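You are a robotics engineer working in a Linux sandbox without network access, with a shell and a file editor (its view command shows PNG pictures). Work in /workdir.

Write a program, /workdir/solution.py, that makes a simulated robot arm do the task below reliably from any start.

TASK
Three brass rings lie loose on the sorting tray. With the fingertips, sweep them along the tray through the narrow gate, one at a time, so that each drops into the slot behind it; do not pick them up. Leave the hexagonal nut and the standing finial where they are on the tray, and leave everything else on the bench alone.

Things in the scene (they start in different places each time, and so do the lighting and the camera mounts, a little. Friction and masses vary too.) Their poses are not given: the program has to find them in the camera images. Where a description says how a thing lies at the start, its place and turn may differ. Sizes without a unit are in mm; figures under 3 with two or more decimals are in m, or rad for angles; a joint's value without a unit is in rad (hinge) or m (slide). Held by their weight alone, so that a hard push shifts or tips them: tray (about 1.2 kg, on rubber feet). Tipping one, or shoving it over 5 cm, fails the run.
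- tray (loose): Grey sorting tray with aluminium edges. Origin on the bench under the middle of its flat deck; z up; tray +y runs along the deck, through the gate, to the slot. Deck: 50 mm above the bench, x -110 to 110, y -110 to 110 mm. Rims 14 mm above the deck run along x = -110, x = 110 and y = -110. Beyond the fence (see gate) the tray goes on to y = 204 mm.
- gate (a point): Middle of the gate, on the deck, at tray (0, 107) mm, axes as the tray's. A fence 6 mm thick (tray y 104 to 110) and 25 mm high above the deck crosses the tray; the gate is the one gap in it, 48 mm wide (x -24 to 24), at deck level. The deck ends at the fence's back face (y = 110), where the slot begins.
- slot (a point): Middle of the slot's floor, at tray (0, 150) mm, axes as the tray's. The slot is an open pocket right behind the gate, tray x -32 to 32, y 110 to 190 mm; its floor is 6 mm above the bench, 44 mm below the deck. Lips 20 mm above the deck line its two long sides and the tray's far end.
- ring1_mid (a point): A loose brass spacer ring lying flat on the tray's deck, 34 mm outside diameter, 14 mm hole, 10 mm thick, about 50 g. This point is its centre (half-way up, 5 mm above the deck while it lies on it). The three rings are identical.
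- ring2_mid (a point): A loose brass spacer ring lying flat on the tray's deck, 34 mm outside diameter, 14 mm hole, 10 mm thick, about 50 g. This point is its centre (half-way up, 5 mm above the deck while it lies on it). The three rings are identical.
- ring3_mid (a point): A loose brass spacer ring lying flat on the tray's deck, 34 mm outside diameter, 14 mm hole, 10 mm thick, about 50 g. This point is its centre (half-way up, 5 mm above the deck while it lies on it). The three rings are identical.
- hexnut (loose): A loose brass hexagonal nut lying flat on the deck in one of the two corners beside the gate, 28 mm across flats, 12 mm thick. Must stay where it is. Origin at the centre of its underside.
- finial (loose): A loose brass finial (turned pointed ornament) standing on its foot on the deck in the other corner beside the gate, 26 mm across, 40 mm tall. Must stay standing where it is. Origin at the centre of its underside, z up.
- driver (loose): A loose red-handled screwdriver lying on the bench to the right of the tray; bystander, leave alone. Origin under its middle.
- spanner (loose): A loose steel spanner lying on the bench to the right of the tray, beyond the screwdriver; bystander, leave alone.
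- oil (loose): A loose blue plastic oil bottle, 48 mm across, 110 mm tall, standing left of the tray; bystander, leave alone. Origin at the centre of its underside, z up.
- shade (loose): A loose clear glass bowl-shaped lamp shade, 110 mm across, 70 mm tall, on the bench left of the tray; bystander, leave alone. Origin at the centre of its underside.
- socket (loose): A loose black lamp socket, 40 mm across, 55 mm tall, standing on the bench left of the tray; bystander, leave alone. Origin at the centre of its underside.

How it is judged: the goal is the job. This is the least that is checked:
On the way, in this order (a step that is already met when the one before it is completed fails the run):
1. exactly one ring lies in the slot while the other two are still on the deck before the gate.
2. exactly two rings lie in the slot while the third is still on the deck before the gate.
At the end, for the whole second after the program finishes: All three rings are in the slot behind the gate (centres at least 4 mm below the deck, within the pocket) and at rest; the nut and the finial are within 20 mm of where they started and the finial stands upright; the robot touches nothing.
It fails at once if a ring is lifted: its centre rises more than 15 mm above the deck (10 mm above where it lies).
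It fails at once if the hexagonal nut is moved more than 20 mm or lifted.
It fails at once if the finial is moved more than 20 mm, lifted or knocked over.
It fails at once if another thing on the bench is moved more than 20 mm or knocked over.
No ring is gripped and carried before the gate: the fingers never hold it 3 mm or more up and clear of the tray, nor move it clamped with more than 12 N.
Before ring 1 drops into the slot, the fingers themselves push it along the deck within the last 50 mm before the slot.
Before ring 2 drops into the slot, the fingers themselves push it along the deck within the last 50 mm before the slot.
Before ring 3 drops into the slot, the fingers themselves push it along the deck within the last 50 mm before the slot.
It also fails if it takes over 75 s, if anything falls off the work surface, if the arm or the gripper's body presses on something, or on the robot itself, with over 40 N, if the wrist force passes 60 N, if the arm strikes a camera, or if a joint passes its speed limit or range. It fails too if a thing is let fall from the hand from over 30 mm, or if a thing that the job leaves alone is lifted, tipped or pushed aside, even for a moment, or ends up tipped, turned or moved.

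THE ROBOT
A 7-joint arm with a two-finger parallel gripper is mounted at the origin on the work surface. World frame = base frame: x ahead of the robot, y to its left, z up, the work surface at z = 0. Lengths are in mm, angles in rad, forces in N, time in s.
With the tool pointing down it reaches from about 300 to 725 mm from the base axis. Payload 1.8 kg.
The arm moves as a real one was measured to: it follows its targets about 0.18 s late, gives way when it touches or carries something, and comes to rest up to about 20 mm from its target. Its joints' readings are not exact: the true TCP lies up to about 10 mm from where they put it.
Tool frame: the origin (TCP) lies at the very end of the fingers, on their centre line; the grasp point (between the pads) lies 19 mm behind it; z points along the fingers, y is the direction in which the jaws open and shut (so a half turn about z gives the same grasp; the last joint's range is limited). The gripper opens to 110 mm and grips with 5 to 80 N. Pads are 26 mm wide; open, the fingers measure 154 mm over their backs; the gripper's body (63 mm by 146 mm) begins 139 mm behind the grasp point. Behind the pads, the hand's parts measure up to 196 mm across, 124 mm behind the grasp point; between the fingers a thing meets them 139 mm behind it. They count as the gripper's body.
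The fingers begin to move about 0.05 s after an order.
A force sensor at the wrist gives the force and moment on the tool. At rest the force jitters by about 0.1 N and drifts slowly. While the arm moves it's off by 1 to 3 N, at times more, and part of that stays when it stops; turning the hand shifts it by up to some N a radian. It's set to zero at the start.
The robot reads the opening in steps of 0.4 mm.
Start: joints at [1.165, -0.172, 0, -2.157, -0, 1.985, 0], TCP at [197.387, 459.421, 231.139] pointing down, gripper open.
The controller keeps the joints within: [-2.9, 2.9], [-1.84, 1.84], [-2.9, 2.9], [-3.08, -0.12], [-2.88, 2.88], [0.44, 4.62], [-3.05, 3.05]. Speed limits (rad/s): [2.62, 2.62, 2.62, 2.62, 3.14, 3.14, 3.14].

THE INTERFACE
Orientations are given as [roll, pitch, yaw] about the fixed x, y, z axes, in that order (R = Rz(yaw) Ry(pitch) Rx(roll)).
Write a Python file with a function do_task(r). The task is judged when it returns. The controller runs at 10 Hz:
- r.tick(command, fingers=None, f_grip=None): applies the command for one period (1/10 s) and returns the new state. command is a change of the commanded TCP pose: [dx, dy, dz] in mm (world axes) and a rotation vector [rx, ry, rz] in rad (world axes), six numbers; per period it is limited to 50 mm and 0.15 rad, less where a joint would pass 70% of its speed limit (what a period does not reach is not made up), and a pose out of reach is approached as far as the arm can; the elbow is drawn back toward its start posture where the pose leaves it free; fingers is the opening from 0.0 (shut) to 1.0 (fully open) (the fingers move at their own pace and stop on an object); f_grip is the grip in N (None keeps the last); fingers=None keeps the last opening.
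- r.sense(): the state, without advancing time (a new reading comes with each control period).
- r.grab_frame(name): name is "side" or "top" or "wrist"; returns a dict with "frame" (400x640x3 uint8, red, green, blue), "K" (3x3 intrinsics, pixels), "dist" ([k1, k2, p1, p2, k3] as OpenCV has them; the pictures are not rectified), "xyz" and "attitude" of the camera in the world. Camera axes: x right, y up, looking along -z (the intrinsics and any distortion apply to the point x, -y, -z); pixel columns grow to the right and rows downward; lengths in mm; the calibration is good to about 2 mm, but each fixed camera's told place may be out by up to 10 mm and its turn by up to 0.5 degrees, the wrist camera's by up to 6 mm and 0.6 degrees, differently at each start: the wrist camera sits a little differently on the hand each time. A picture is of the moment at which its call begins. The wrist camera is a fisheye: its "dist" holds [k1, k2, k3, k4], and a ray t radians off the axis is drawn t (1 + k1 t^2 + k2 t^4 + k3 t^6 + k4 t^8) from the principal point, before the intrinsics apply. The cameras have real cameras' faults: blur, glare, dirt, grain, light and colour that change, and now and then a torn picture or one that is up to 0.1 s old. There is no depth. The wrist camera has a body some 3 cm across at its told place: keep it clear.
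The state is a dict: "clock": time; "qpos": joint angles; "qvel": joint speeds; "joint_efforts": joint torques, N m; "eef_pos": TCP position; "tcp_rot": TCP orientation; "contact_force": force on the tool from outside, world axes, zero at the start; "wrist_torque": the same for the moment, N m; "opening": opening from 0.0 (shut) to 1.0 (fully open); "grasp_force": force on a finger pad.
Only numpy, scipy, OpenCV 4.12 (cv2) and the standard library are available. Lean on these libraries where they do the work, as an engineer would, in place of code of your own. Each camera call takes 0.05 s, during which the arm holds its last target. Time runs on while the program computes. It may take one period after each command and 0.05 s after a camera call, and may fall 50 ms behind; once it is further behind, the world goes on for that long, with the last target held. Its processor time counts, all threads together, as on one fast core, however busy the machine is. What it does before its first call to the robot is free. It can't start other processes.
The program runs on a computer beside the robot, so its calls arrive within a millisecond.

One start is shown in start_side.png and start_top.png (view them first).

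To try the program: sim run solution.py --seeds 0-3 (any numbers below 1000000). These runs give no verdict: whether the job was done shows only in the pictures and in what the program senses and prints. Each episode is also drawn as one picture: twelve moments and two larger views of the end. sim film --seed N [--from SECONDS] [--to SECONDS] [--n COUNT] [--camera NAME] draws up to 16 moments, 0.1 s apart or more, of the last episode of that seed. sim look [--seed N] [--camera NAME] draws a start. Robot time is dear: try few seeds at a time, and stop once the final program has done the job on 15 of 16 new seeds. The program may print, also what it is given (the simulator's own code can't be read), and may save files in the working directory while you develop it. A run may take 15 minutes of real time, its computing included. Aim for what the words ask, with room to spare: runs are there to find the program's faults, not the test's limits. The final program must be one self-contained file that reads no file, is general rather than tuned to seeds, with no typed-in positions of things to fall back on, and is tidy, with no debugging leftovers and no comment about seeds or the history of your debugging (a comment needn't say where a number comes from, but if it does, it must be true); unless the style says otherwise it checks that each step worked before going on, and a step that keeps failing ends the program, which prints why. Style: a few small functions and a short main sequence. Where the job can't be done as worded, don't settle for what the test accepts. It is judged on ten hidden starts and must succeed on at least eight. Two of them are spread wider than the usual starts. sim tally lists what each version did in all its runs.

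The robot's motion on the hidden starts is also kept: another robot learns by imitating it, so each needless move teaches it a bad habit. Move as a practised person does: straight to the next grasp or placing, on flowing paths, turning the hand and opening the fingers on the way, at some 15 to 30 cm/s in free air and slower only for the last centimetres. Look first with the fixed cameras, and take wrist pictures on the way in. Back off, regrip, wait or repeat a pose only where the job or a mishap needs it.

View /workdir/start_side.png

View /workdir/start_top.png

```bash
cd /workdir; ls -la; sim --help; nproc; python3 -c "import scipy, numpy, cv2; print(scipy.__version__, numpy.__version__, cv2.__version__)"
```

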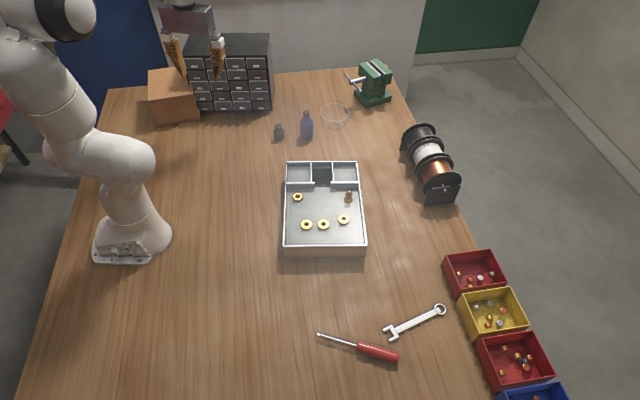

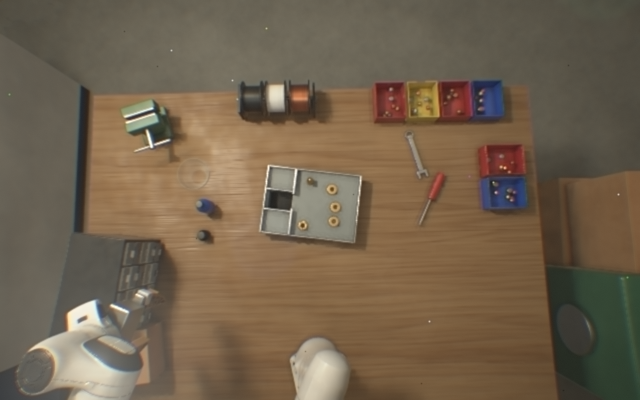

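```text
total 556
drwxr-xr-x  3 agent agent   4096 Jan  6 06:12 .
drwxr-xr-x 23 root  root    4096 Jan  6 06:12 ..
drwxr-xr-x  2 agent agent   4096 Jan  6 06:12 pics
-rw-r--r--  1 agent agent 312637 Jan  1  1970 start_side.png
-rw-r--r--  1 agent agent 239229 Jan  1  1970 start_top.png
usage: sim [-h] {run,look,film,tally} ...

positional arguments:
  {run,look,film,tally}

options:
  -h, --help            show this help message and exit
4
1.16.1 2.3.5 4.12.0
```

```bash
cd /workdir; sim run --help; sim look --help; sim film --help; ls pics; mkdir -p data
cat > probe0.py <<'E'
import numpy as np, pickle, time, os
def do_task(r):
    s=r.sense(); print(s)
    d={n:r.grab_frame(n) for n in ("top","side","wrist")}
    for n in d: print(n,{k:v for k,v in d[n].items() if k!='frame'})
    pickle.dump((s,d),open('data/p0_%d.pkl'%(time.time()*1000),'wb'))
E
sim run probe0.py --seeds 0; ls pics data
```

```text
usage: sim run [-h] [--seeds SEEDS] [--film] program

positional arguments:
  program

options:
  -h, --help     show this help message and exit
  --seeds SEEDS
  --film
usage: sim look [-h] [--seed SEED] [--camera CAMERA]

options:
  -h, --help       show this help message and exit
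  --seed SEED
  --camera CAMERA
usage: sim film [-h] [--seed SEED] [--from START] [--to STOP] [--n N]
                [--camera CAMERA]

options:
  -h, --help       show this help message and exit
  --seed SEED
  --from START
  --to STOP
  --n N
  --camera CAMERA
seed 0: ran (1.45 s)
  peaks (forces smoothed over 0.04 s; joint_speed as a share of its limit): {'wrist_N': 0.03, 'joint_speed': 0.0}
  printed:
    {'clock': 0.0, 'qpos': array([ 1.16499883e+00, -1.68846093e-01,  2.36396971e-06, -2.15618332e+00,
            6.32739290e-07,  1.98542201e+00,  2.07090158e-06]), 'qvel': array([-0.00172127, -0.0006967 , -0.00140587, -0.00044781,  0.00074614,
            0.00263532,  0.00031673]), 'joint_efforts': array([-1.04212556e-02, -2.73559800e+01, -1.55835008e-01,  2.52492689e+01,
            7.43723920e-01,  2.65444020e+00, -4.72235502e-02]), 'eef_pos': array([197.41507405, 459.48862647, 229.98159977]), 'tcp_rot': array([-3.14159248e+00,  1.91521575e-03,  1.16499883e+00]), 'contact_force': array([0., 0., 0.]), 'wrist_torque': array([-0.00350954, -0.0022701 , -0.00527891]), 'grasp_force': 0.0, 'opening': 1.0002533936651583}
    top {'K': array([[365.28888889,   0.        , 319.5       ],
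           [  0.        , 365.28888889, 199.5       ],
           [  0.        ,   0.        ,   1.        ]]), 'dist': array([-0.05,  0.06,  0.  ,  0.  ,  0.  ]), 'xyz': array([ 402.10890036,  -10.06482266, 1267.23163203]), 'attitude': array([ 1.04814371e-01, -1.46240647e-03, -1.58098120e+00])}
    side {'K': array([[393.54,   0.  , 316.42],
           [  0.  , 393.06, 202.01],
           [  0.  ,   0.  ,   1.  ]]), 'dist': array([-0.05248,  0.06424,  0.00052,  0.00041, -0.0226 ]), 'xyz': array([ 377.03963881, -728.66659944,  929.89138345]), 'attitude': array([ 0.70059532, -0.00160277, -0.20196214])}
    wrist {'K': array([[419.3,   0. , 319.5],
           [  0. , 419. , 199.5],
           [  0. ,   0. ,   1. ]]), 'dist': array([-0.012,  0.   ,  0.   ,  0.   ]), 'xyz': array([230.89899754, 537.51832293, 451.01552388]), 'attitude': array([-2.53653364e-01,  1.25175649e-04, -4.04363577e-01])}
1 run
data:
p0_1799215960090.pkl

pics:
```

```bash
cd /workdir; cat > v.py <<'E'
import pickle,glob,cv2,numpy as np
s,d=pickle.load(open(glob.glob('data/p0*')[0],'rb'))
t=cv2.resize(d['top']['frame'][140:270,230:400],None,fx=5,fy=5,interpolation=cv2.INTER_CUBIC)
u=cv2.resize(d['side']['frame'][140:270,240:410],None,fx=5,fy=5,interpolation=cv2.INTER_CUBIC)
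cv2.imwrite('a.png',np.hstack([t,u])[...,::-1]); cv2.imwrite('b.png',d['wrist']['frame'][...,::-1])
E
python3 v.py; for s in 1 2 3 4 5 6; do sim look --seed $s --camera top; done; ls pics
```

View /workdir/a.png

View /workdir/b.png

```text
picture: /workdir/pics/look_1.png
picture: /workdir/pics/look_2.png
picture: /workdir/pics/look_3.png
picture: /workdir/pics/look_4.png
picture: /workdir/pics/look_5.png
picture: /workdir/pics/look_6.png
look_1.png
look_2.png
look_3.png
look_4.png
look_5.png
look_6.png
```

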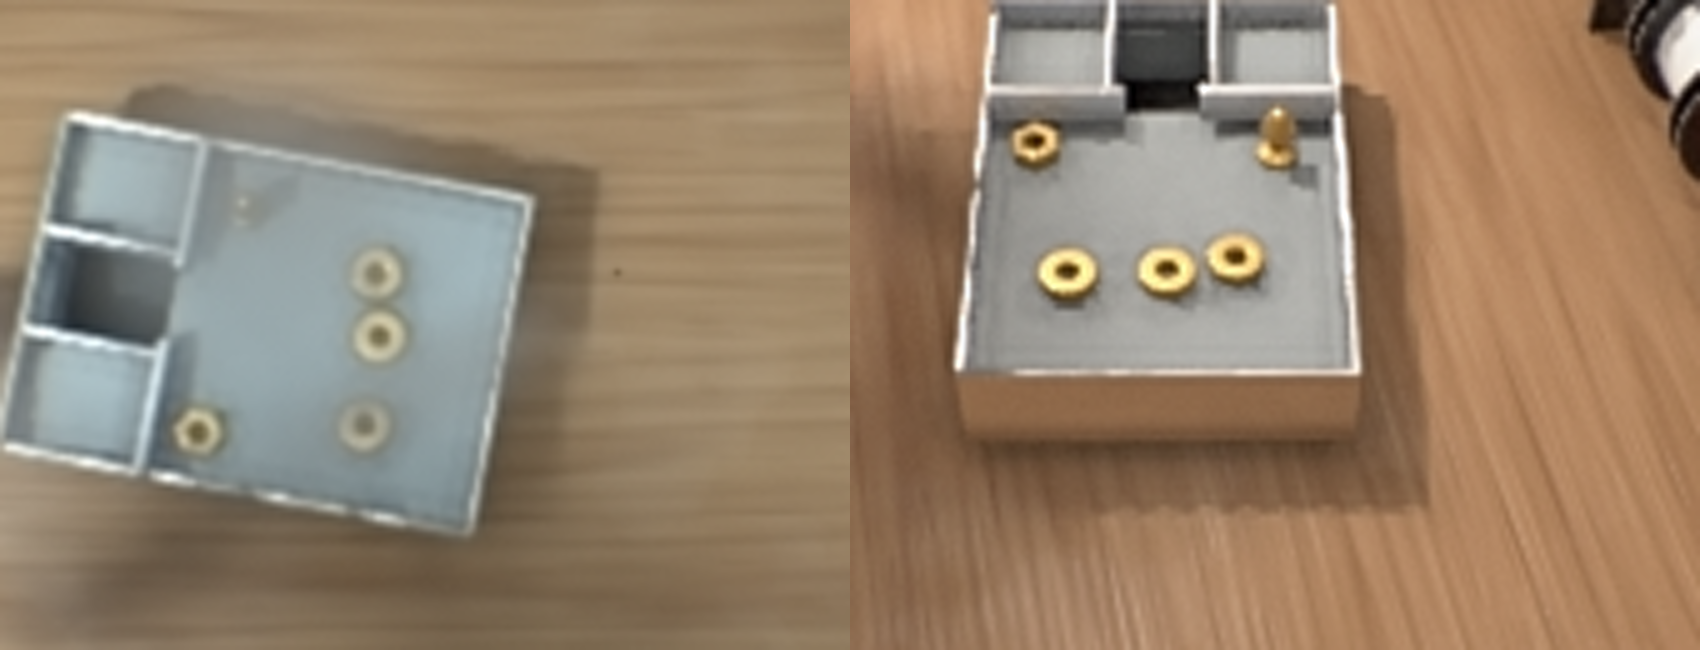

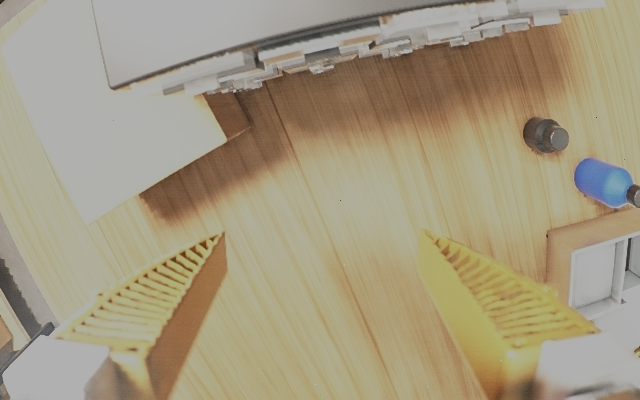

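```bash
cd /workdir; python3 -c "
import cv2,numpy as np
im=[cv2.imread(f'pics/look_{i}.png') for i in range(1,7)]
print(im[0].shape)
cv2.imwrite('a.png',np.vstack([np.hstack(im[:3]),np.hstack(im[3:])]))"; sim tally
```

View /workdir/a.png

```text
(400, 640, 3)
version 1, probe0.py: 1 runs, on seeds 0; peak wrist force 0 N, highest fall 0 mm, largest shift of a thing to be left alone 0 mm
The program as it stands hasn't run.
```

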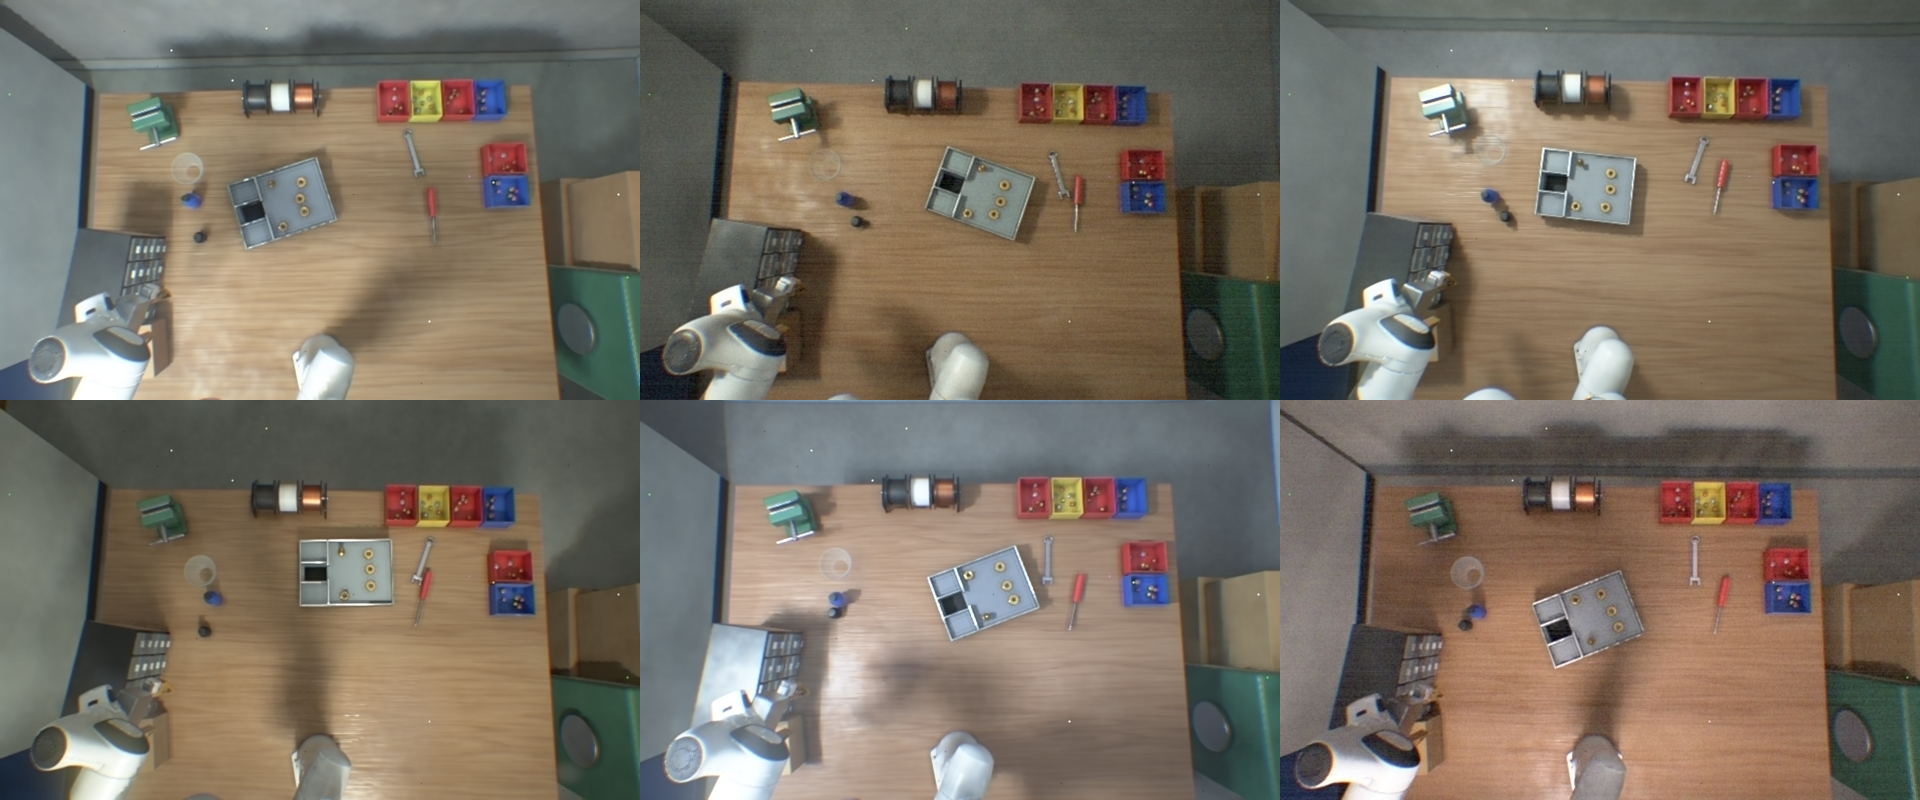

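```bash
cd /workdir; cat > lib.py <<'E'
import numpy as np, cv2
from scipy.spatial.transform import Rotation as Rot
def rz(a): return Rot.from_euler('z',a).as_matrix()
def camR(f): return Rot.from_euler('xyz',f['attitude']).as_matrix()@np.diag([1.,-1,-1])
def project(f,P,R=None,t=None):
    R=camR(f) if R is None else R; t=f['xyz'] if t is None else t
    c=(np.asarray(P,float)-t)@R
    x,y=c[...,0]/c[...,2],c[...,1]/c[...,2]; r2=x*x+y*y; d=f['dist']
    if len(d)==4:
        r=np.sqrt(r2)+1e-9; a=np.arctan(r); s=a*(1+d[0]*a*a+d[1]*a**4+d[2]*a**6+d[3]*a**8)/r; u,v=x*s,y*s
    else:
        s=1+d[0]*r2+d[1]*r2**2+d[4]*r2**3
        u=x*s+2*d[2]*x*y+d[3]*(r2+2*x*x); v=y*s+d[2]*(r2+2*y*y)+2*d[3]*x*y
    K=f['K']; return np.stack([K[0,0]*u+K[0,2],K[1,1]*v+K[1,2]],-1)
def ortho(f,xs,ys,z,Rt=np.eye(3),pt=np.zeros(3),R=None,t=None):
    X,Y=np.meshgrid(xs,ys); P=np.stack([X,Y,np.full_like(X,z,dtype=float)],-1)@Rt.T+pt
    return cv2.remap(f['frame'],project(f,P,R,t).astype(np.float32),None,cv2.INTER_LINEAR)
WALLS=[((-112,-112),(112,-112),64),((-112,-112),(-112,202),64),((112,-112),(112,202),64),((-112,202),(112,202),70),
((-110,107),(-24,107),75),((24,107),(110,107),75),((-34,110),(-34,202),70),((34,110),(34,202),70)]
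def coarse(f):
    S=4.; xs=np.arange(150,900,S); ys=np.arange(-450,450,S)
    im=ortho(f,xs,ys,66).astype(np.float32)+8
    g=np.log(im.sum(2)); ridge=np.minimum(cv2.morphologyEx(g,cv2.MORPH_TOPHAT,np.ones((5,5))),.3)
    grey=np.log(im[...,2]/im[...,0])
    n=60; u=np.arange(-n,n+1)*S; X,Y=np.meshgrid(u,u); best=(-9,)
    for a in np.radians(np.arange(-60,61,3)):
        x=X*np.cos(a)+Y*np.sin(a); y=-X*np.sin(a)+Y*np.cos(a)+45
        T=np.zeros(X.shape,np.float32)
        for p,q,_ in WALLS:
            T=np.maximum(T,np.exp(-((x-np.clip(x,p[0],q[0]))**2+(y-np.clip(y,p[1],q[1]))**2)/32)).astype(np.float32)
        B=((abs(x)<114)&(y>-114)&(y<204)).astype(np.float32)
        s1=cv2.matchTemplate(ridge,T,cv2.TM_CCOEFF_NORMED); s2=cv2.matchTemplate(grey,B,cv2.TM_CCOEFF_NORMED)
        _,m,_,l=cv2.minMaxLoc(s1+.5*s2)
        if m>best[0]: best=(m,s1[l[1],l[0]],s2[l[1],l[0]],np.array([xs[l[0]+n],ys[l[1]+n],0])-rz(a)@[0,45,0],a)
    return best
E
python3 -c "
from lib import *
import pickle,glob,time
s,d=pickle.load(open(glob.glob('data/p0*')[0],'rb'))
o=[]
for n in ('top','side'):
    t=time.time();b=coarse(d[n]);print(b,time.time()-t)
    o.append(ortho(d[n],np.arange(-150,150,.5),np.arange(240,-150,-.5),60,rz(b[-1]),b[-2]))
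cv2.imwrite('a.png',np.hstack(o)[...,::-1])
Rt=Rot.from_euler('xyz',s['tcp_rot']).as_matrix();w=d['wrist']
print((w['xyz']-s['eef_pos'])@Rt, Rt.T@camR(w))
"
```

View /workdir/a.png

```text
(1.1007808446884155, np.float32(0.64979845), np.float32(0.9019648), array([504.64397391,  65.98335797,   0.        ]), np.float64(-0.20943951023931956)) 0.27077627182006836
(0.8973392248153687, np.float32(0.5267252), np.float32(0.74122804), array([492.64397391,  65.98335797,   0.        ]), np.float64(-0.20943951023931956)) 0.2514336109161377
[ 8.44870889e+01 -3.77651795e-02 -2.21196141e+02] [[ 1.43415757e-03 -9.68479893e-01 -2.49087614e-01]
 [ 9.99998964e-01  1.41940565e-03  2.38832661e-04]
 [ 1.22251736e-04 -2.49087699e-01  9.68480926e-01]]
```

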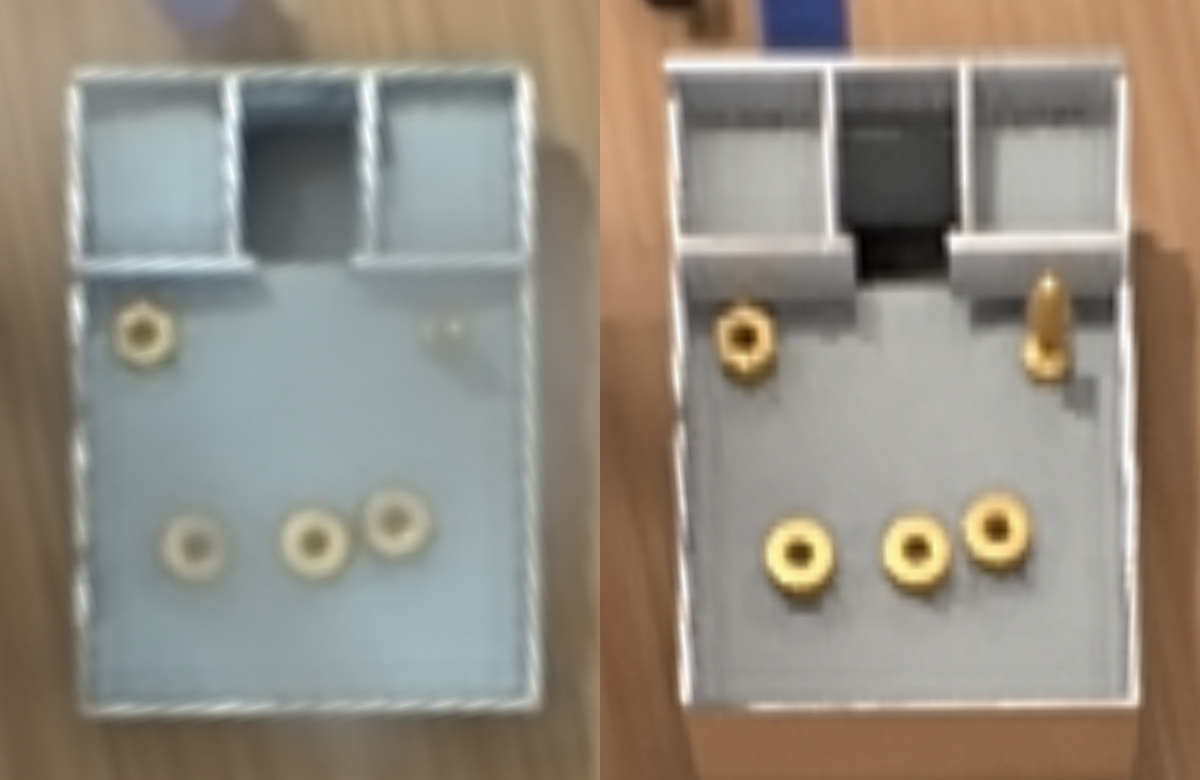

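```bash
cd /workdir; cat lib.py > probe1.py; cat >> probe1.py <<'E'
import pickle,time
def do_task(r):
    log=[]; s=r.sense()
    d={n:r.grab_frame(n) for n in ("top","side","wrist")}
    b=coarse(d['top']); p0,a=b[-2],b[-1]; print(b)
    cmd=s['eef_pos'].copy(); Rc=Rot.from_euler('xyz',s['tcp_rot']); Rg=Rot.from_euler('xyz',[np.pi,0,a+np.pi/2])
    def step(p,R,fing,pic,tag):
        nonlocal cmd,Rc
        s=r.tick(np.r_[p-cmd,(R*Rc.inv()).as_rotvec()],fing); cmd=p.copy();Rc=R
        log.append(dict(s=s,cmd=cmd.copy(),R=R.as_rotvec(),tag=tag,f=r.grab_frame('wrist') if pic else None)); return s
    def move(q,n,fing,tag,every=3,hold=8):
        p=p0+rz(a)@q; c=cmd.copy(); R0=Rc; rv=(Rg*R0.inv()).as_rotvec()
        for i in range(1,n+hold+1):
            u=min(i/n,1);u=u*u*(3-2*u); step(c+(p-c)*u,Rot.from_rotvec(rv*u)*R0,fing,i%every==0 or i==n+hold,tag)
    move([0,-60,170],25,.18,'in')
    move([0,-75,95],8,.18,'low')
    move([0,40,95],12,.18,'fwd')
    f0=r.sense()['contact_force'].copy()
    for i in range(40):
        s=step(cmd-[0,0,2.],Rg,.18,i%4==0,'down')
        if s['contact_force'][2]-f0[2]>6:break
    for i in range(5): step(cmd,Rg,.18,i==4,'hold')
    for i in range(10): step(cmd+[0,0,1.5],Rg,.18,i==9,'up')
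    z=cmd[2]
    move([0,70,z],6,.18,'slide')
    move([0,40,z+30],6,0,'shut')
    d['side2']=r.grab_frame('side')
    pickle.dump((d,b,log),open('data/p1_%d.pkl'%(time.time()*1000),'wb'))
E
sim run probe1.py --seeds 0; python3 -c "
from lib import *
import pickle,glob
np.set_printoptions(precision=1,suppress=True,linewidth=200)
d,b,log=pickle.load(open(sorted(glob.glob('data/p1*'))[-1],'rb'))
for i,l in enumerate(log):
    s=l['s'];R=Rot.from_euler('xyz',s['tcp_rot'])
    print(i,l['tag'],round(s['clock'],2),l['cmd'],s['eef_pos']-l['cmd'],(R*Rot.from_rotvec(l['R']).inv()).as_rotvec()*1000,s['contact_force'],round(s['opening']*110,1), (l['f']['xyz']-s['eef_pos'])@R.as_matrix() if l['f'] else '')
"
```

```text
seed 0: ran (17.56 s, 0.11 s of it while the program computed)
  peaks (forces smoothed over 0.04 s; joint_speed as a share of its limit): {'wrist_N': 7.98, 'joint_speed': 0.24}
  printed:
    (1.1007808446884155, np.float32(0.64979845), np.float32(0.9019648), array([504.64397391,  65.98335797,   0.        ]), np.float64(-0.20943951023931956))
seed 0 drawn, picture: /workdir/pics/film_2_0.png
1 run
0 in 0.36 [198.8 457.4 229.7] [-1.4  2.1  0.3] [-0.   0.  -0.9] [ 0.  -0.3  0.1] 100.9 
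1 in 0.46 [202.8 451.3 228.9] [-5.4  8.2  1.1] [-0.   0.  -3.6] [ 0.  -0.1  0.1] 64.8 
2 in 0.56 [209.1 441.5 227.6] [-11.2  17.3   1.9] [-0.9  0.6 -9.3] [-0.9  0.6  0.2] 28.7 [  84.5   -0.  -221.2]
3 in 0.71 [217.6 428.5 225.9] [-14.6  24.4   0.4] [ -6.7   5.  -17.2] [-1.   0.3  0.2] 20.3 
4 in 0.81 [228.1 412.5 223.7] [-19.2  33.3   0. ] [-11.    9.1 -22.2] [-1.2  0.7 -0.2] 20.0 
5 in 0.91 [240.2 393.9 221.3] [-22.7  40.3   0.2] [-15.4  12.8 -25.5] [-0.7  0.6 -0.7] 20.0 [  84.5   -0.  -221.2]
6 in 1.06 [253.8 373.  218.5] [-19.   36.6   0.5] [-20.4  17.1 -27.8] [ 0.2  0.5 -0.2] 20.0 
7 in 1.16 [268.6 350.2 215.5] [-23.4  42.8   2.6] [-22.   18.8 -32. ] [-0.1  0.8  0. ] 20.0 
8 in 1.26 [284.5 325.9 212.3] [-27.2  47.8   4.2] [-24.   19.2 -33.4] [-1.1  0.9  0.1] 20.0 [  84.5   -0.  -221.2]
9 in 1.41 [301.2 300.3 208.9] [-22.1  39.9   4. ] [-23.5  21.2 -33.4] [ 0.4  0.3 -0.6] 20.0 
10 in 1.51 [318.4 273.9 205.4] [-26.8  46.    5.2] [-21.9  22.1 -37. ] [ 0.2  0.9 -0.3] 20.0 
11 in 1.61 [336.  247.  201.8] [-30.1  50.4   5.9] [-21.7  21.6 -37.1] [-0.6  2.1  0.8] 20.0 [  84.5   -0.  -221.2]
12 in 1.76 [353.6 219.8 198.2] [-24.   39.7   4.6] [-18.5  23.6 -35.8] [ 0.4 -0.4 -0.9] 20.0 
13 in 1.86 [371.2 192.9 194.6] [-28.6  44.9   5.5] [-15.7  24.5 -38.7] [ 0.3 -0.5 -0.2] 20.0 
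14 in 1.96 [388.4 166.5 191.1] [-31.6  48.4   6.1] [-13.8  23.6 -37.6] [ 0.2 -0.2 -0.1] 20.0 [  84.5   -0.  -221.2]
15 in 2.11 [405.1 140.9 187.7] [-26.   36.8   5.4] [ -6.5  23.2 -34.7] [ 0.6 -0.7 -0. ] 20.0 
16 in 2.21 [420.9 116.6 184.5] [-30.7  40.6   7.1] [ -0.4  22.2 -36.5] [-1.5  0.1  0.4] 20.0 
17 in 2.31 [435.8  93.8 181.5] [-34.3  43.1   7.8] [  7.1  18.8 -34.2] [-0.4  1.3  1.3] 20.0 [  84.5   -0.  -221.2]
18 in 2.46 [449.4  72.9 178.7] [-31.6  32.2   4.6] [ 16.6  16.5 -29.9] [ 0.1 -0.9 -0.7] 20.0 
19 in 2.56 [461.5  54.3 176.2] [-34.4  33.2   4. ] [ 16.7  15.5 -29.8] [-0.5  0.   0.3] 20.0 
20 in 2.66 [471.9  38.3 174.1] [-34.1  31.8   4. ] [ 12.8  12.1 -25.6] [-0.2  0.4 -0.1] 20.0 [  84.5   -0.  -221.2]
21 in 2.81 [480.5  25.3 172.4] [-26.6  18.9   2.9] [  4.3   9.  -19.4] [ 0.5 -0.8 -0.2] 20.0 
22 in 2.91 [486.8  15.5 171.1] [-25.4  16.8   2.4] [  1.4  10.1 -18.5] [ 0.2 -0.6 -0.2] 20.0 
23 in 3.01 [490.8   9.4 170.3] [-22.6  13.5   1.7] [  0.6  11.1 -15.5] [-0.8 -0.8  0.2] 20.0 [  84.5   -0.  -221.2]
24 in 3.16 [492.2   7.3 170. ] [-15.9   3.7  -0.1] [ -0.9  13.3 -12.3] [-0.1 -0.5 -0.5] 20.0 
25 in 3.26 [492.2   7.3 170. ] [-12.9  -1.   -1.3] [ -2.3  15.2 -11.9] [ 0.3 -0.2  0.1] 20.0 
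26 in 3.36 [492.2   7.3 170. ] [-11.5  -2.8  -1.9] [ -3.4  16.6 -11.6] [-0.2 -0.4 -0.2] 20.0 [  84.5   -0.  -221.2]
27 in 3.51 [492.2   7.3 170. ] [-10.9  -2.   -2. ] [ -4.7  16.8 -10.6] [-0.1  0.3 -0.2] 20.0 
28 in 3.61 [492.2   7.3 170. ] [-10.8  -1.2  -1.7] [ -5.   16.5 -10. ] [-0.4  0.3 -0.4] 20.0 
29 in 3.71 [492.2   7.3 170. ] [-10.8  -0.9  -1.4] [-5.  16.1 -9.8] [-0.3  0.1 -0.2] 20.0 [  84.4    0.  -221.1]
30 in 3.86 [492.2   7.3 170. ] [-10.8  -1.1  -1.2] [-5.1 15.8 -9.8] [-0.3  0.   0. ] 20.0 
31 in 3.96 [492.2   7.3 170. ] [-10.8  -1.3  -1.2] [ -5.3  16.  -10. ] [-0.2  0.  -0. ] 20.0 
32 in 4.06 [492.2   7.3 170. ] [-10.9  -1.5  -1.2] [ -5.4  16.1 -10.1] [-0.2  0.1  0.1] 20.0 [  84.5   -0.  -221.2]
33 low 4.21 [492.    6.7 166.8] [-10.8  -0.9   2. ] [ -5.8  16.5 -10.1] [-0.3  0.1  0.1] 20.0 
34 low 4.31 [491.7   5.  158.3] [-10.3   0.6  10. ] [ -5.9  16.7 -10.1] [-0.3  0.2 -0.1] 20.0 
35 low 4.41 [491.2   2.7 146.3] [-8.4  2.2 20.1] [-5.9 15.3 -9.9] [-0.6  0.7  0.8] 20.0 [  84.5   -0.  -221.2]
36 low 4.56 [490.6  -0.  132.5] [-5.   2.2 24.2] [ -6.8  13.1 -10. ] [0.3 0.8 0. ] 20.0 
37 low 4.66 [490.   -2.7 118.7] [-3.9  2.7 28.1] [ -7.8  14.  -10. ] [ 0.3 -0.3  0.5] 20.0 
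38 low 4.76 [489.5  -5.1 106.7] [-3.3  2.8 27.7] [-7.9 13.8 -9.7] [-0.3 -0.3  0.6] 20.0 [  84.5   -0.  -221.2]
39 low 4.91 [489.2  -6.7  98.2] [-4.4  0.5 16.4] [-9.2 17.3 -9.7] [ 0.4 -0.3 -0.6] 20.0 
40 low 5.01 [489.1  -7.4  95. ] [-5.3 -0.9  9.9] [-10.6  20.7  -9.9] [ 0.2 -0.4 -0.5] 20.0 
41 low 5.11 [489.1  -7.4  95. ] [-5.7 -2.2  3.3] [-11.3  22.4  -9.8] [-0.7 -0.2 -0.8] 20.0 [  84.5   -0.  -221.2]
42 low 5.26 [489.1  -7.4  95. ] [-5.9 -2.8 -0.4] [-12.2  24.4  -9.9] [-0.1 -0.1 -0.2] 20.0 
43 low 5.36 [489.1  -7.4  95. ] [-5.7 -2.7 -0.4] [-12.1  24.   -9.9] [-0.2  0.1  0.2] 20.0 
44 low 5.46 [489.1  -7.4  95. ] [-5.6 -2.5 -0.4] [-11.9  23.7  -9.8] [-0.3 -0.1  0.2] 20.0 [  84.5   -0.  -221.2]
45 low 5.61 [489.1  -7.4  95. ] [-5.6 -2.4 -0.3] [-11.8  23.5  -9.8] [-0.1  0.2  0.2] 20.0 
46 low 5.71 [489.1  -7.4  95. ] [-5.6 -2.5 -0.2] [-11.8  23.4  -9.8] [-0.1 -0.   0.1] 20.0 
47 low 5.81 [489.1  -7.4  95. ] [-5.6 -2.5 -0.2] [-11.7  23.3  -9.8] [-0.1  0.3 -0. ] 20.0 [  84.5   -0.  -221.2]
48 low 5.96 [489.1  -7.4  95. ] [-5.5 -2.5 -0.1] [-11.6  23.2  -9.8] [-0.3  0.2 -0.1] 20.0 [  84.5   -0.  -221.2]
49 fwd 6.11 [489.5  -5.2  95. ] [-6.  -4.7 -0.1] [-11.5  23.1  -9.9] [-0.2 -0.1  0.2] 20.0 
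50 fwd 6.21 [490.8   1.   95. ] [ -7.3 -10.2  -0.1] [-11.2  23.   -9.4] [-0.3 -0.5  0. ] 20.0 
51 fwd 6.31 [492.8  10.2  95. ] [ -9.1 -16.8   0. ] [-10.   22.6  -6.1] [-0.7 -0.9 -0.1] 20.0 [  84.5   -0.  -221.2]
52 fwd 6.46 [495.2  21.8  95. ] [-11.  -18.6   0.2] [-6.4 21.1  7.6] [-0.3 -0.1 -0.3] 20.0 
53 fwd 6.56 [498.   34.9  95. ] [-13.5 -24.    0.2] [-4.2 20.  16. ] [-1.1 -1.3 -0.1] 20.0 
54 fwd 6.66 [501.   48.9  95. ] [-15.9 -28.3   0.1] [-3.4 18.7 18.7] [ 0.5 -0.4  0. ] 20.0 [  80.3    0.6 -221.2]
55 fwd 6.81 [504.   62.8  95. ] [-16.2 -24.9   0.3] [-4.  16.6 20.3] [-0.  -0.2 -0.1] 20.0 
56 fwd 6.91 [506.8  75.9  95. ] [-16.6 -27.7   0.3] [-4.4 15.2 20.5] [-0.9  0.2  0.4] 20.0 
57 fwd 7.01 [509.2  87.5  95. ] [-16.  -28.3   0.3] [-4.8 13.3 20. ] [-0.4 -0.4  0.4] 20.0 [  84.5   -0.  -221.2]
58 fwd 7.16 [511.2  96.8  95. ] [-13.3 -20.1   0. ] [-5.2 10.3 20.8] [0.2 1.4 1.1] 20.0 
59 fwd 7.26 [512.5 102.9  95. ] [-12.3 -17.5  -0.5] [-5.5  9.3 21.3] [-0.3  0.6 -0.2] 20.0 
60 fwd 7.36 [513.  105.1  95. ] [-10.6 -12.9  -0.9] [-5.7  8.3 21.3] [0.1 0.3 0.2] 20.0 [  79.3   -0.5 -221.5]
61 fwd 7.51 [513.  105.1  95. ] [-8.2 -6.6 -1.4] [-5.9  7.3 21.6] [-0.2  0.8 -0.1] 20.0 
62 fwd 7.61 [513.  105.1  95. ] [-7.4 -5.6 -1.7] [-6.1  7.3 21.6] [-0.1  0.4 -0.1] 20.0 
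63 fwd 7.71 [513.  105.1  95. ] [-7.1 -5.5 -1.9] [-6.2  7.4 21.5] [-0.2  0.2  0. ] 20.0 [  84.5   -0.  -221.2]
64 fwd 7.86 [513.  105.1  95. ] [-7.  -5.5 -1.8] [-6.1  7.3 21.5] [-0.2  0.2 -0. ] 20.0 
65 fwd 7.96 [513.  105.1  95. ] [-7.  -5.5 -1.8] [-6.1  7.3 21.5] [-0.1  0.1  0.1] 20.0 
66 fwd 8.06 [513.  105.1  95. ] [-7.  -5.5 -1.8] [-6.1  7.3 21.5] [-0.   0.1 -0.1] 20.0 [  84.5   -0.  -221.2]
67 fwd 8.21 [513.  105.1  95. ] [-7.  -5.4 -1.8] [-6.1  7.3 21.6] [-0.2  0.2  0.2] 20.0 
68 fwd 8.31 [513.  105.1  95. ] [-7.  -5.2 -1.8] [-6.1  7.3 21.7] [-0.2  0.   0.1] 20.0 [  84.5   -0.  -221.2]
69 down 8.46 [513.  105.1  93. ] [-7.1 -4.8  0.2] [-6.1  7.3 21.9] [-0.1  0.2  0.1] 20.0 [  84.5   -0.  -221.2]
70 down 8.61 [513.  105.1  91. ] [-7.4 -4.6  1.7] [-6.3  8.1 22.2] [-0.2 -0.2 -0. ] 20.0 
71 down 8.71 [513.  105.1  89. ] [-7.8 -4.5  2.9] [-6.7  9.7 22.3] [-0.2 -0.3  0.3] 20.0 
72 down 8.81 [513.  105.1  87. ] [-8.4 -4.5  3.5] [-7.3 12.3 22.5] [-0.1  0.1  0. ] 20.0 
73 down 8.91 [513.  105.1  85. ] [-9.2 -4.6  3.7] [-8.  15.5 22.6] [-0.3 -0.2  0.2] 20.0 [  84.4    0.  -222.6]
74 down 9.06 [513.  105.1  83. ] [-9.3 -4.6  2.9] [-8.6 17.4 22.7] [-0.5 -0.1  0. ] 20.0 
75 down 9.16 [513.  105.1  81. ] [-9.  -4.7  3.3] [-8.8 17.8 22.7] [-0.   0.1  0.1] 20.0 
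76 down 9.26 [513.  105.1  79. ] [-8.7 -4.6  3.7] [-8.9 17.8 22.7] [-0.3 -0.   0.2] 20.0 
77 down 9.36 [513.  105.1  77. ] [-8.3 -4.6  4.1] [-9.  17.7 22.7] [-0.1  0.3  0.1] 20.0 [  84.5   -0.  -221.2]
78 down 9.51 [513.  105.1  75. ] [-7.8 -4.5  3.4] [-9.3 18.  22.7] [-0.2  0.2 -0.1] 20.0 
79 down 9.61 [513.  105.1  73. ] [-7.5 -4.5  3.8] [-9.4 18.2 22.7] [ 0.1 -0.1  0.4] 20.0 
80 down 9.71 [513.  105.1  71. ] [-7.2 -4.4  4.3] [-9.5 18.2 22.7] [-0.3  0.  -0.1] 20.0 
81 down 9.81 [513.  105.1  69. ] [-6.8 -4.3  4.6] [-9.5 18.1 22.8] [-0.3 -0.1  0.2] 20.0 [  84.5   -0.  -221.2]
82 down 9.96 [513.  105.1  67. ] [-6.4 -4.3  3.9] [-9.6 18.4 22.7] [-0.3 -0.  -0. ] 20.0 
83 down 10.06 [513.  105.1  65. ] [-6.2 -4.2  4.3] [-9.7 18.6 22.7] [0.  0.5 0.1] 20.0 
84 down 10.16 [513.  105.1  63. ] [-5.8 -4.2  4.7] [-9.8 18.6 22.7] [-0.2  0.5  0. ] 20.0 
85 down 10.26 [513.  105.1  61. ] [-5.5 -4.1  5. ] [-9.8 18.5 22.8] [-0.6  0.2 -0. ] 20.0 [  84.5   -0.  -221.2]
86 down 10.41 [513.  105.1  59. ] [-5.1 -4.   4.2] [-9.9 18.7 22.8] [-0.5  0.2  0.1] 20.0 
87 down 10.51 [513.  105.1  57. ] [-4.9 -4.   4.6] [-10.   19.   22.8] [-0.2  0.   0.2] 20.0 
88 down 10.61 [513.  105.1  55. ] [-4.6 -4.   5. ] [-10.   18.9  22.8] [-0.2 -0.2  0. ] 20.0 
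89 down 10.71 [513.  105.1  53. ] [-4.3 -3.9  5.3] [-10.   18.8  22.8] [-0.1 -0.1  0.3] 20.0 [  84.4   -0.3 -222.5]
90 down 10.86 [513.  105.1  51. ] [-3.9 -3.8  4.5] [-10.1  19.   22.8] [-0.3 -0.1  0.1] 20.0 
91 down 10.96 [513.  105.1  49. ] [-3.8 -3.8  5.2] [-10.1  19.   22.8] [-1.1 -0.1  4. ] 19.6 
92 down 11.06 [513.  105.1  47. ] [-3.8 -3.8  7.2] [-10.1  19.   22.8] [-1.4 -0.3  4.4] 19.6 
93 down 11.16 [513.  105.1  45. ] [-3.7 -3.8  9.1] [-10.   18.9  22.8] [-1.8 -0.2  4.5] 19.6 [  84.5   -0.  -221.2]
94 down 11.31 [513.  105.1  43. ] [-3.7 -3.8 10.9] [-9.7 18.4 22.7] [-2.2 -0.3  6.1] 19.6 
95 hold 11.41 [513.  105.1  43. ] [-3.7 -3.8 10.9] [-9.6 18.1 22.7] [-2.4 -0.6  7.2] 19.6 
96 hold 11.51 [513.  105.1  43. ] [-3.7 -3.8 10.8] [-9.5 18.  22.7] [-2.6 -0.4  7.5] 19.6 
97 hold 11.61 [513.  105.1  43. ] [-3.7 -3.8 10.8] [-9.5 18.  22.6] [-2.7 -0.5  7.5] 19.6 
98 hold 11.71 [513.  105.1  43. ] [-3.7 -3.8 10.8] [-9.4 18.1 22.6] [-2.6 -0.4  7.7] 19.6 
99 hold 11.81 [513.  105.1  43. ] [-3.7 -3.8 10.8] [-9.3 18.1 22.5] [-2.6 -0.4  7.5] 19.6 [  84.5   -0.  -221.2]
100 up 11.96 [513.  105.1  44.5] [-3.7 -3.8  9.3] [-9.3 18.1 22.5] [-2.5 -0.4  7.6] 19.6 
101 up 12.06 [513.  105.1  46. ] [-3.7 -3.8  7.8] [-9.2 18.1 22.4] [-2.4 -0.4  7.6] 19.6 
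102 up 12.16 [513.  105.1  47.5] [-3.7 -3.8  6.3] [-9.2 18.1 22.4] [-2.6 -0.2  7.6] 19.6 
103 up 12.26 [513.  105.1  49. ] [-3.7 -3.8  4.8] [-9.1 18.1 22.3] [-2.4 -0.4  7.6] 19.6 
104 up 12.36 [513.  105.1  50.5] [-3.7 -3.8  3.3] [-9.1 18.1 22.3] [-2.4 -0.5  7.2] 19.6 
105 up 12.46 [513.  105.1  52. ] [-3.6 -3.8  1.9] [-9.  18.  22.2] [-2.7 -0.4  6.5] 19.6 
106 up 12.56 [513.  105.1  53.5] [-3.6 -3.7  0.5] [-8.9 17.8 22.1] [-2.6 -0.4  5.9] 19.6 
107 up 12.66 [513.  105.1  55. ] [-3.6 -3.7 -0.9] [-8.8 17.7 22.1] [-2.3 -0.3  5.5] 19.6 
108 up 12.76 [513.  105.1  56.5] [-3.5 -3.7 -2.3] [-8.7 17.5 22. ] [-2.4 -0.5  4.6] 19.6 
109 up 12.86 [513.  105.1  58. ] [-3.5 -3.7 -3.7] [-8.7 17.3 21.9] [-2.3 -0.4  3.5] 19.6 [  84.5   -0.  -221.2]
110 slide 13.01 [513.4 107.3  58. ] [-3.9 -5.8 -3.6] [-8.6 17.1 21.9] [-1.6 -0.6  2.8] 19.6 
111 slide 13.11 [514.6 112.7  58. ] [ -5.1 -11.   -3.6] [-8.5 17.1 21.3] [-1.  -1.2  2.6] 19.6 
112 slide 13.21 [516.1 119.8  58. ] [ -6.6 -17.   -3.5] [-8.3 16.8 19.5] [-0.1 -1.7  1.6] 19.6 [  83.9    0.  -221. ]
113 slide 13.36 [517.6 126.8  58. ] [ -8.4 -17.2  -2.7] [-6.6 15.1 19.1] [ 0.   0.  -0.1] 20.0 
114 slide 13.46 [518.7 132.3  58. ] [ -9.8 -16.6  -2. ] [-5.1 13.5 19.3] [-0.4  0.3  0.4] 20.0 
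115 slide 13.56 [519.2 134.5  58. ] [ -9.5 -12.8  -0.9] [-3.7 10.8 19.1] [-0.5  0.2  0.1] 20.0 [  84.5   -0.  -221.2]
116 slide 13.71 [519.2 134.5  58. ] [-8.1 -6.2 -0.2] [-2.5  8.  19.6] [-0.4  0.4  0.2] 20.0 
117 slide 13.81 [519.2 134.5  58. ] [-7.5 -4.9 -0.5] [-2.4  7.8 19.8] [-0.4  0.3  0.1] 20.0 
118 slide 13.91 [519.2 134.5  58. ] [-7.3 -4.8 -0.9] [-2.5  8.3 19.8] [-0.3  0.3  0.3] 20.0 [  84.5   -0.  -221.2]
119 slide 14.06 [519.2 134.5  58. ] [-7.3 -4.8 -1.2] [-2.6  8.9 19.8] [-0.3  0.3  0.1] 20.0 
120 slide 14.16 [519.2 134.5  58. ] [-7.3 -4.8 -1.2] [-2.6  8.9 19.8] [-0.2  0.2  0.1] 20.0 
121 slide 14.26 [519.2 134.5  58. ] [-7.2 -4.8 -1.2] [-2.6  8.8 19.8] [-0.3  0.   0. ] 20.0 [  84.5   -0.  -221.2]
122 slide 14.41 [519.2 134.5  58. ] [-7.2 -4.8 -1.2] [-2.6  8.7 19.8] [-0.4  0.3  0.1] 20.0 
123 slide 14.51 [519.2 134.5  58. ] [-7.2 -4.8 -1.2] [-2.6  8.7 19.8] [-0.2  0.3  0.2] 20.0 [  84.5   -0.  -221.2]
124 shut 14.66 [518.7 132.3  60.2] [-6.7 -2.6 -3.4] [-2.6  8.7 19.8] [-0.5  0.1  0. ] 10.9 
125 shut 14.76 [517.6 126.8  65.8] [-5.4  2.8 -8.8] [-2.5  8.5 19.8] [-0.3  0.  -0. ] 1.4 
126 shut 14.86 [516.1 119.8  73. ] [ -3.1   9.5 -15.6] [-2.3  7.2 18.7] [-0.7  0.3 -0.2] 0.4 [  84.5   -0.  -221.2]
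127 shut 15.01 [514.6 112.7  80.2] [  1.5  12.2 -20. ] [-2.   1.6  9.8] [-0.8 -0.1 -0.5] 0.4 
128 shut 15.11 [513.4 107.3  85.8] [  4.8  13.2 -21.8] [-1.5 -3.   1.2] [-0.2  0.8 -0. ] 0.4 
129 shut 15.21 [513.  105.1  88. ] [  5.8   9.9 -18.5] [-1.8 -4.  -6.3] [-0.4 -0.1 -0.1] 0.4 [  84.5   -0.  -221.2]
130 shut 15.36 [513.  105.1  88. ] [ 6.3  3.4 -9.7] [ -1.7  -6.4 -10.9] [ 0.  -0.7  0.1] 0.4 
131 shut 15.46 [513.  105.1  88. ] [ 6.6  2.  -6.3] [ -1.3  -8.5 -12. ] [0.1 0.1 0.8] 0.4 
132 shut 15.56 [513.  105.1  88. ] [ 6.7  2.  -5.4] [ -1.1  -9.3 -12. ] [-0.3 -0.4  0.4] 0.4 [  84.5   -0.  -221.2]
133 shut 15.71 [513.  105.1  88. ] [ 6.6  1.9 -5.4] [ -1.2  -8.8 -12.1] [0.  0.2 0.2] 0.4 
134 shut 15.81 [513.  105.1  88. ] [ 6.5  1.9 -5.4] [ -1.2  -8.7 -12. ] [-0.1 -0.3 -0.1] 0.4 
135 shut 15.91 [513.  105.1  88. ] [ 6.5  1.9 -5.4] [ -1.2  -8.7 -12. ] [-0.2  0.3 -0.1] 0.4 [  84.5   -0.  -221.2]
136 shut 16.06 [513.  105.1  88. ] [ 6.5  1.9 -5.4] [ -1.2  -8.7 -12. ] [ 0.  -0.  -0.1] 0.4 
137 shut 16.16 [513.  105.1  88. ] [ 6.5  1.9 -5.4] [ -1.2  -8.7 -12. ] [-0.1  0.3 -0.1] 0.4 [  84.5   -0.  -221.2]
```

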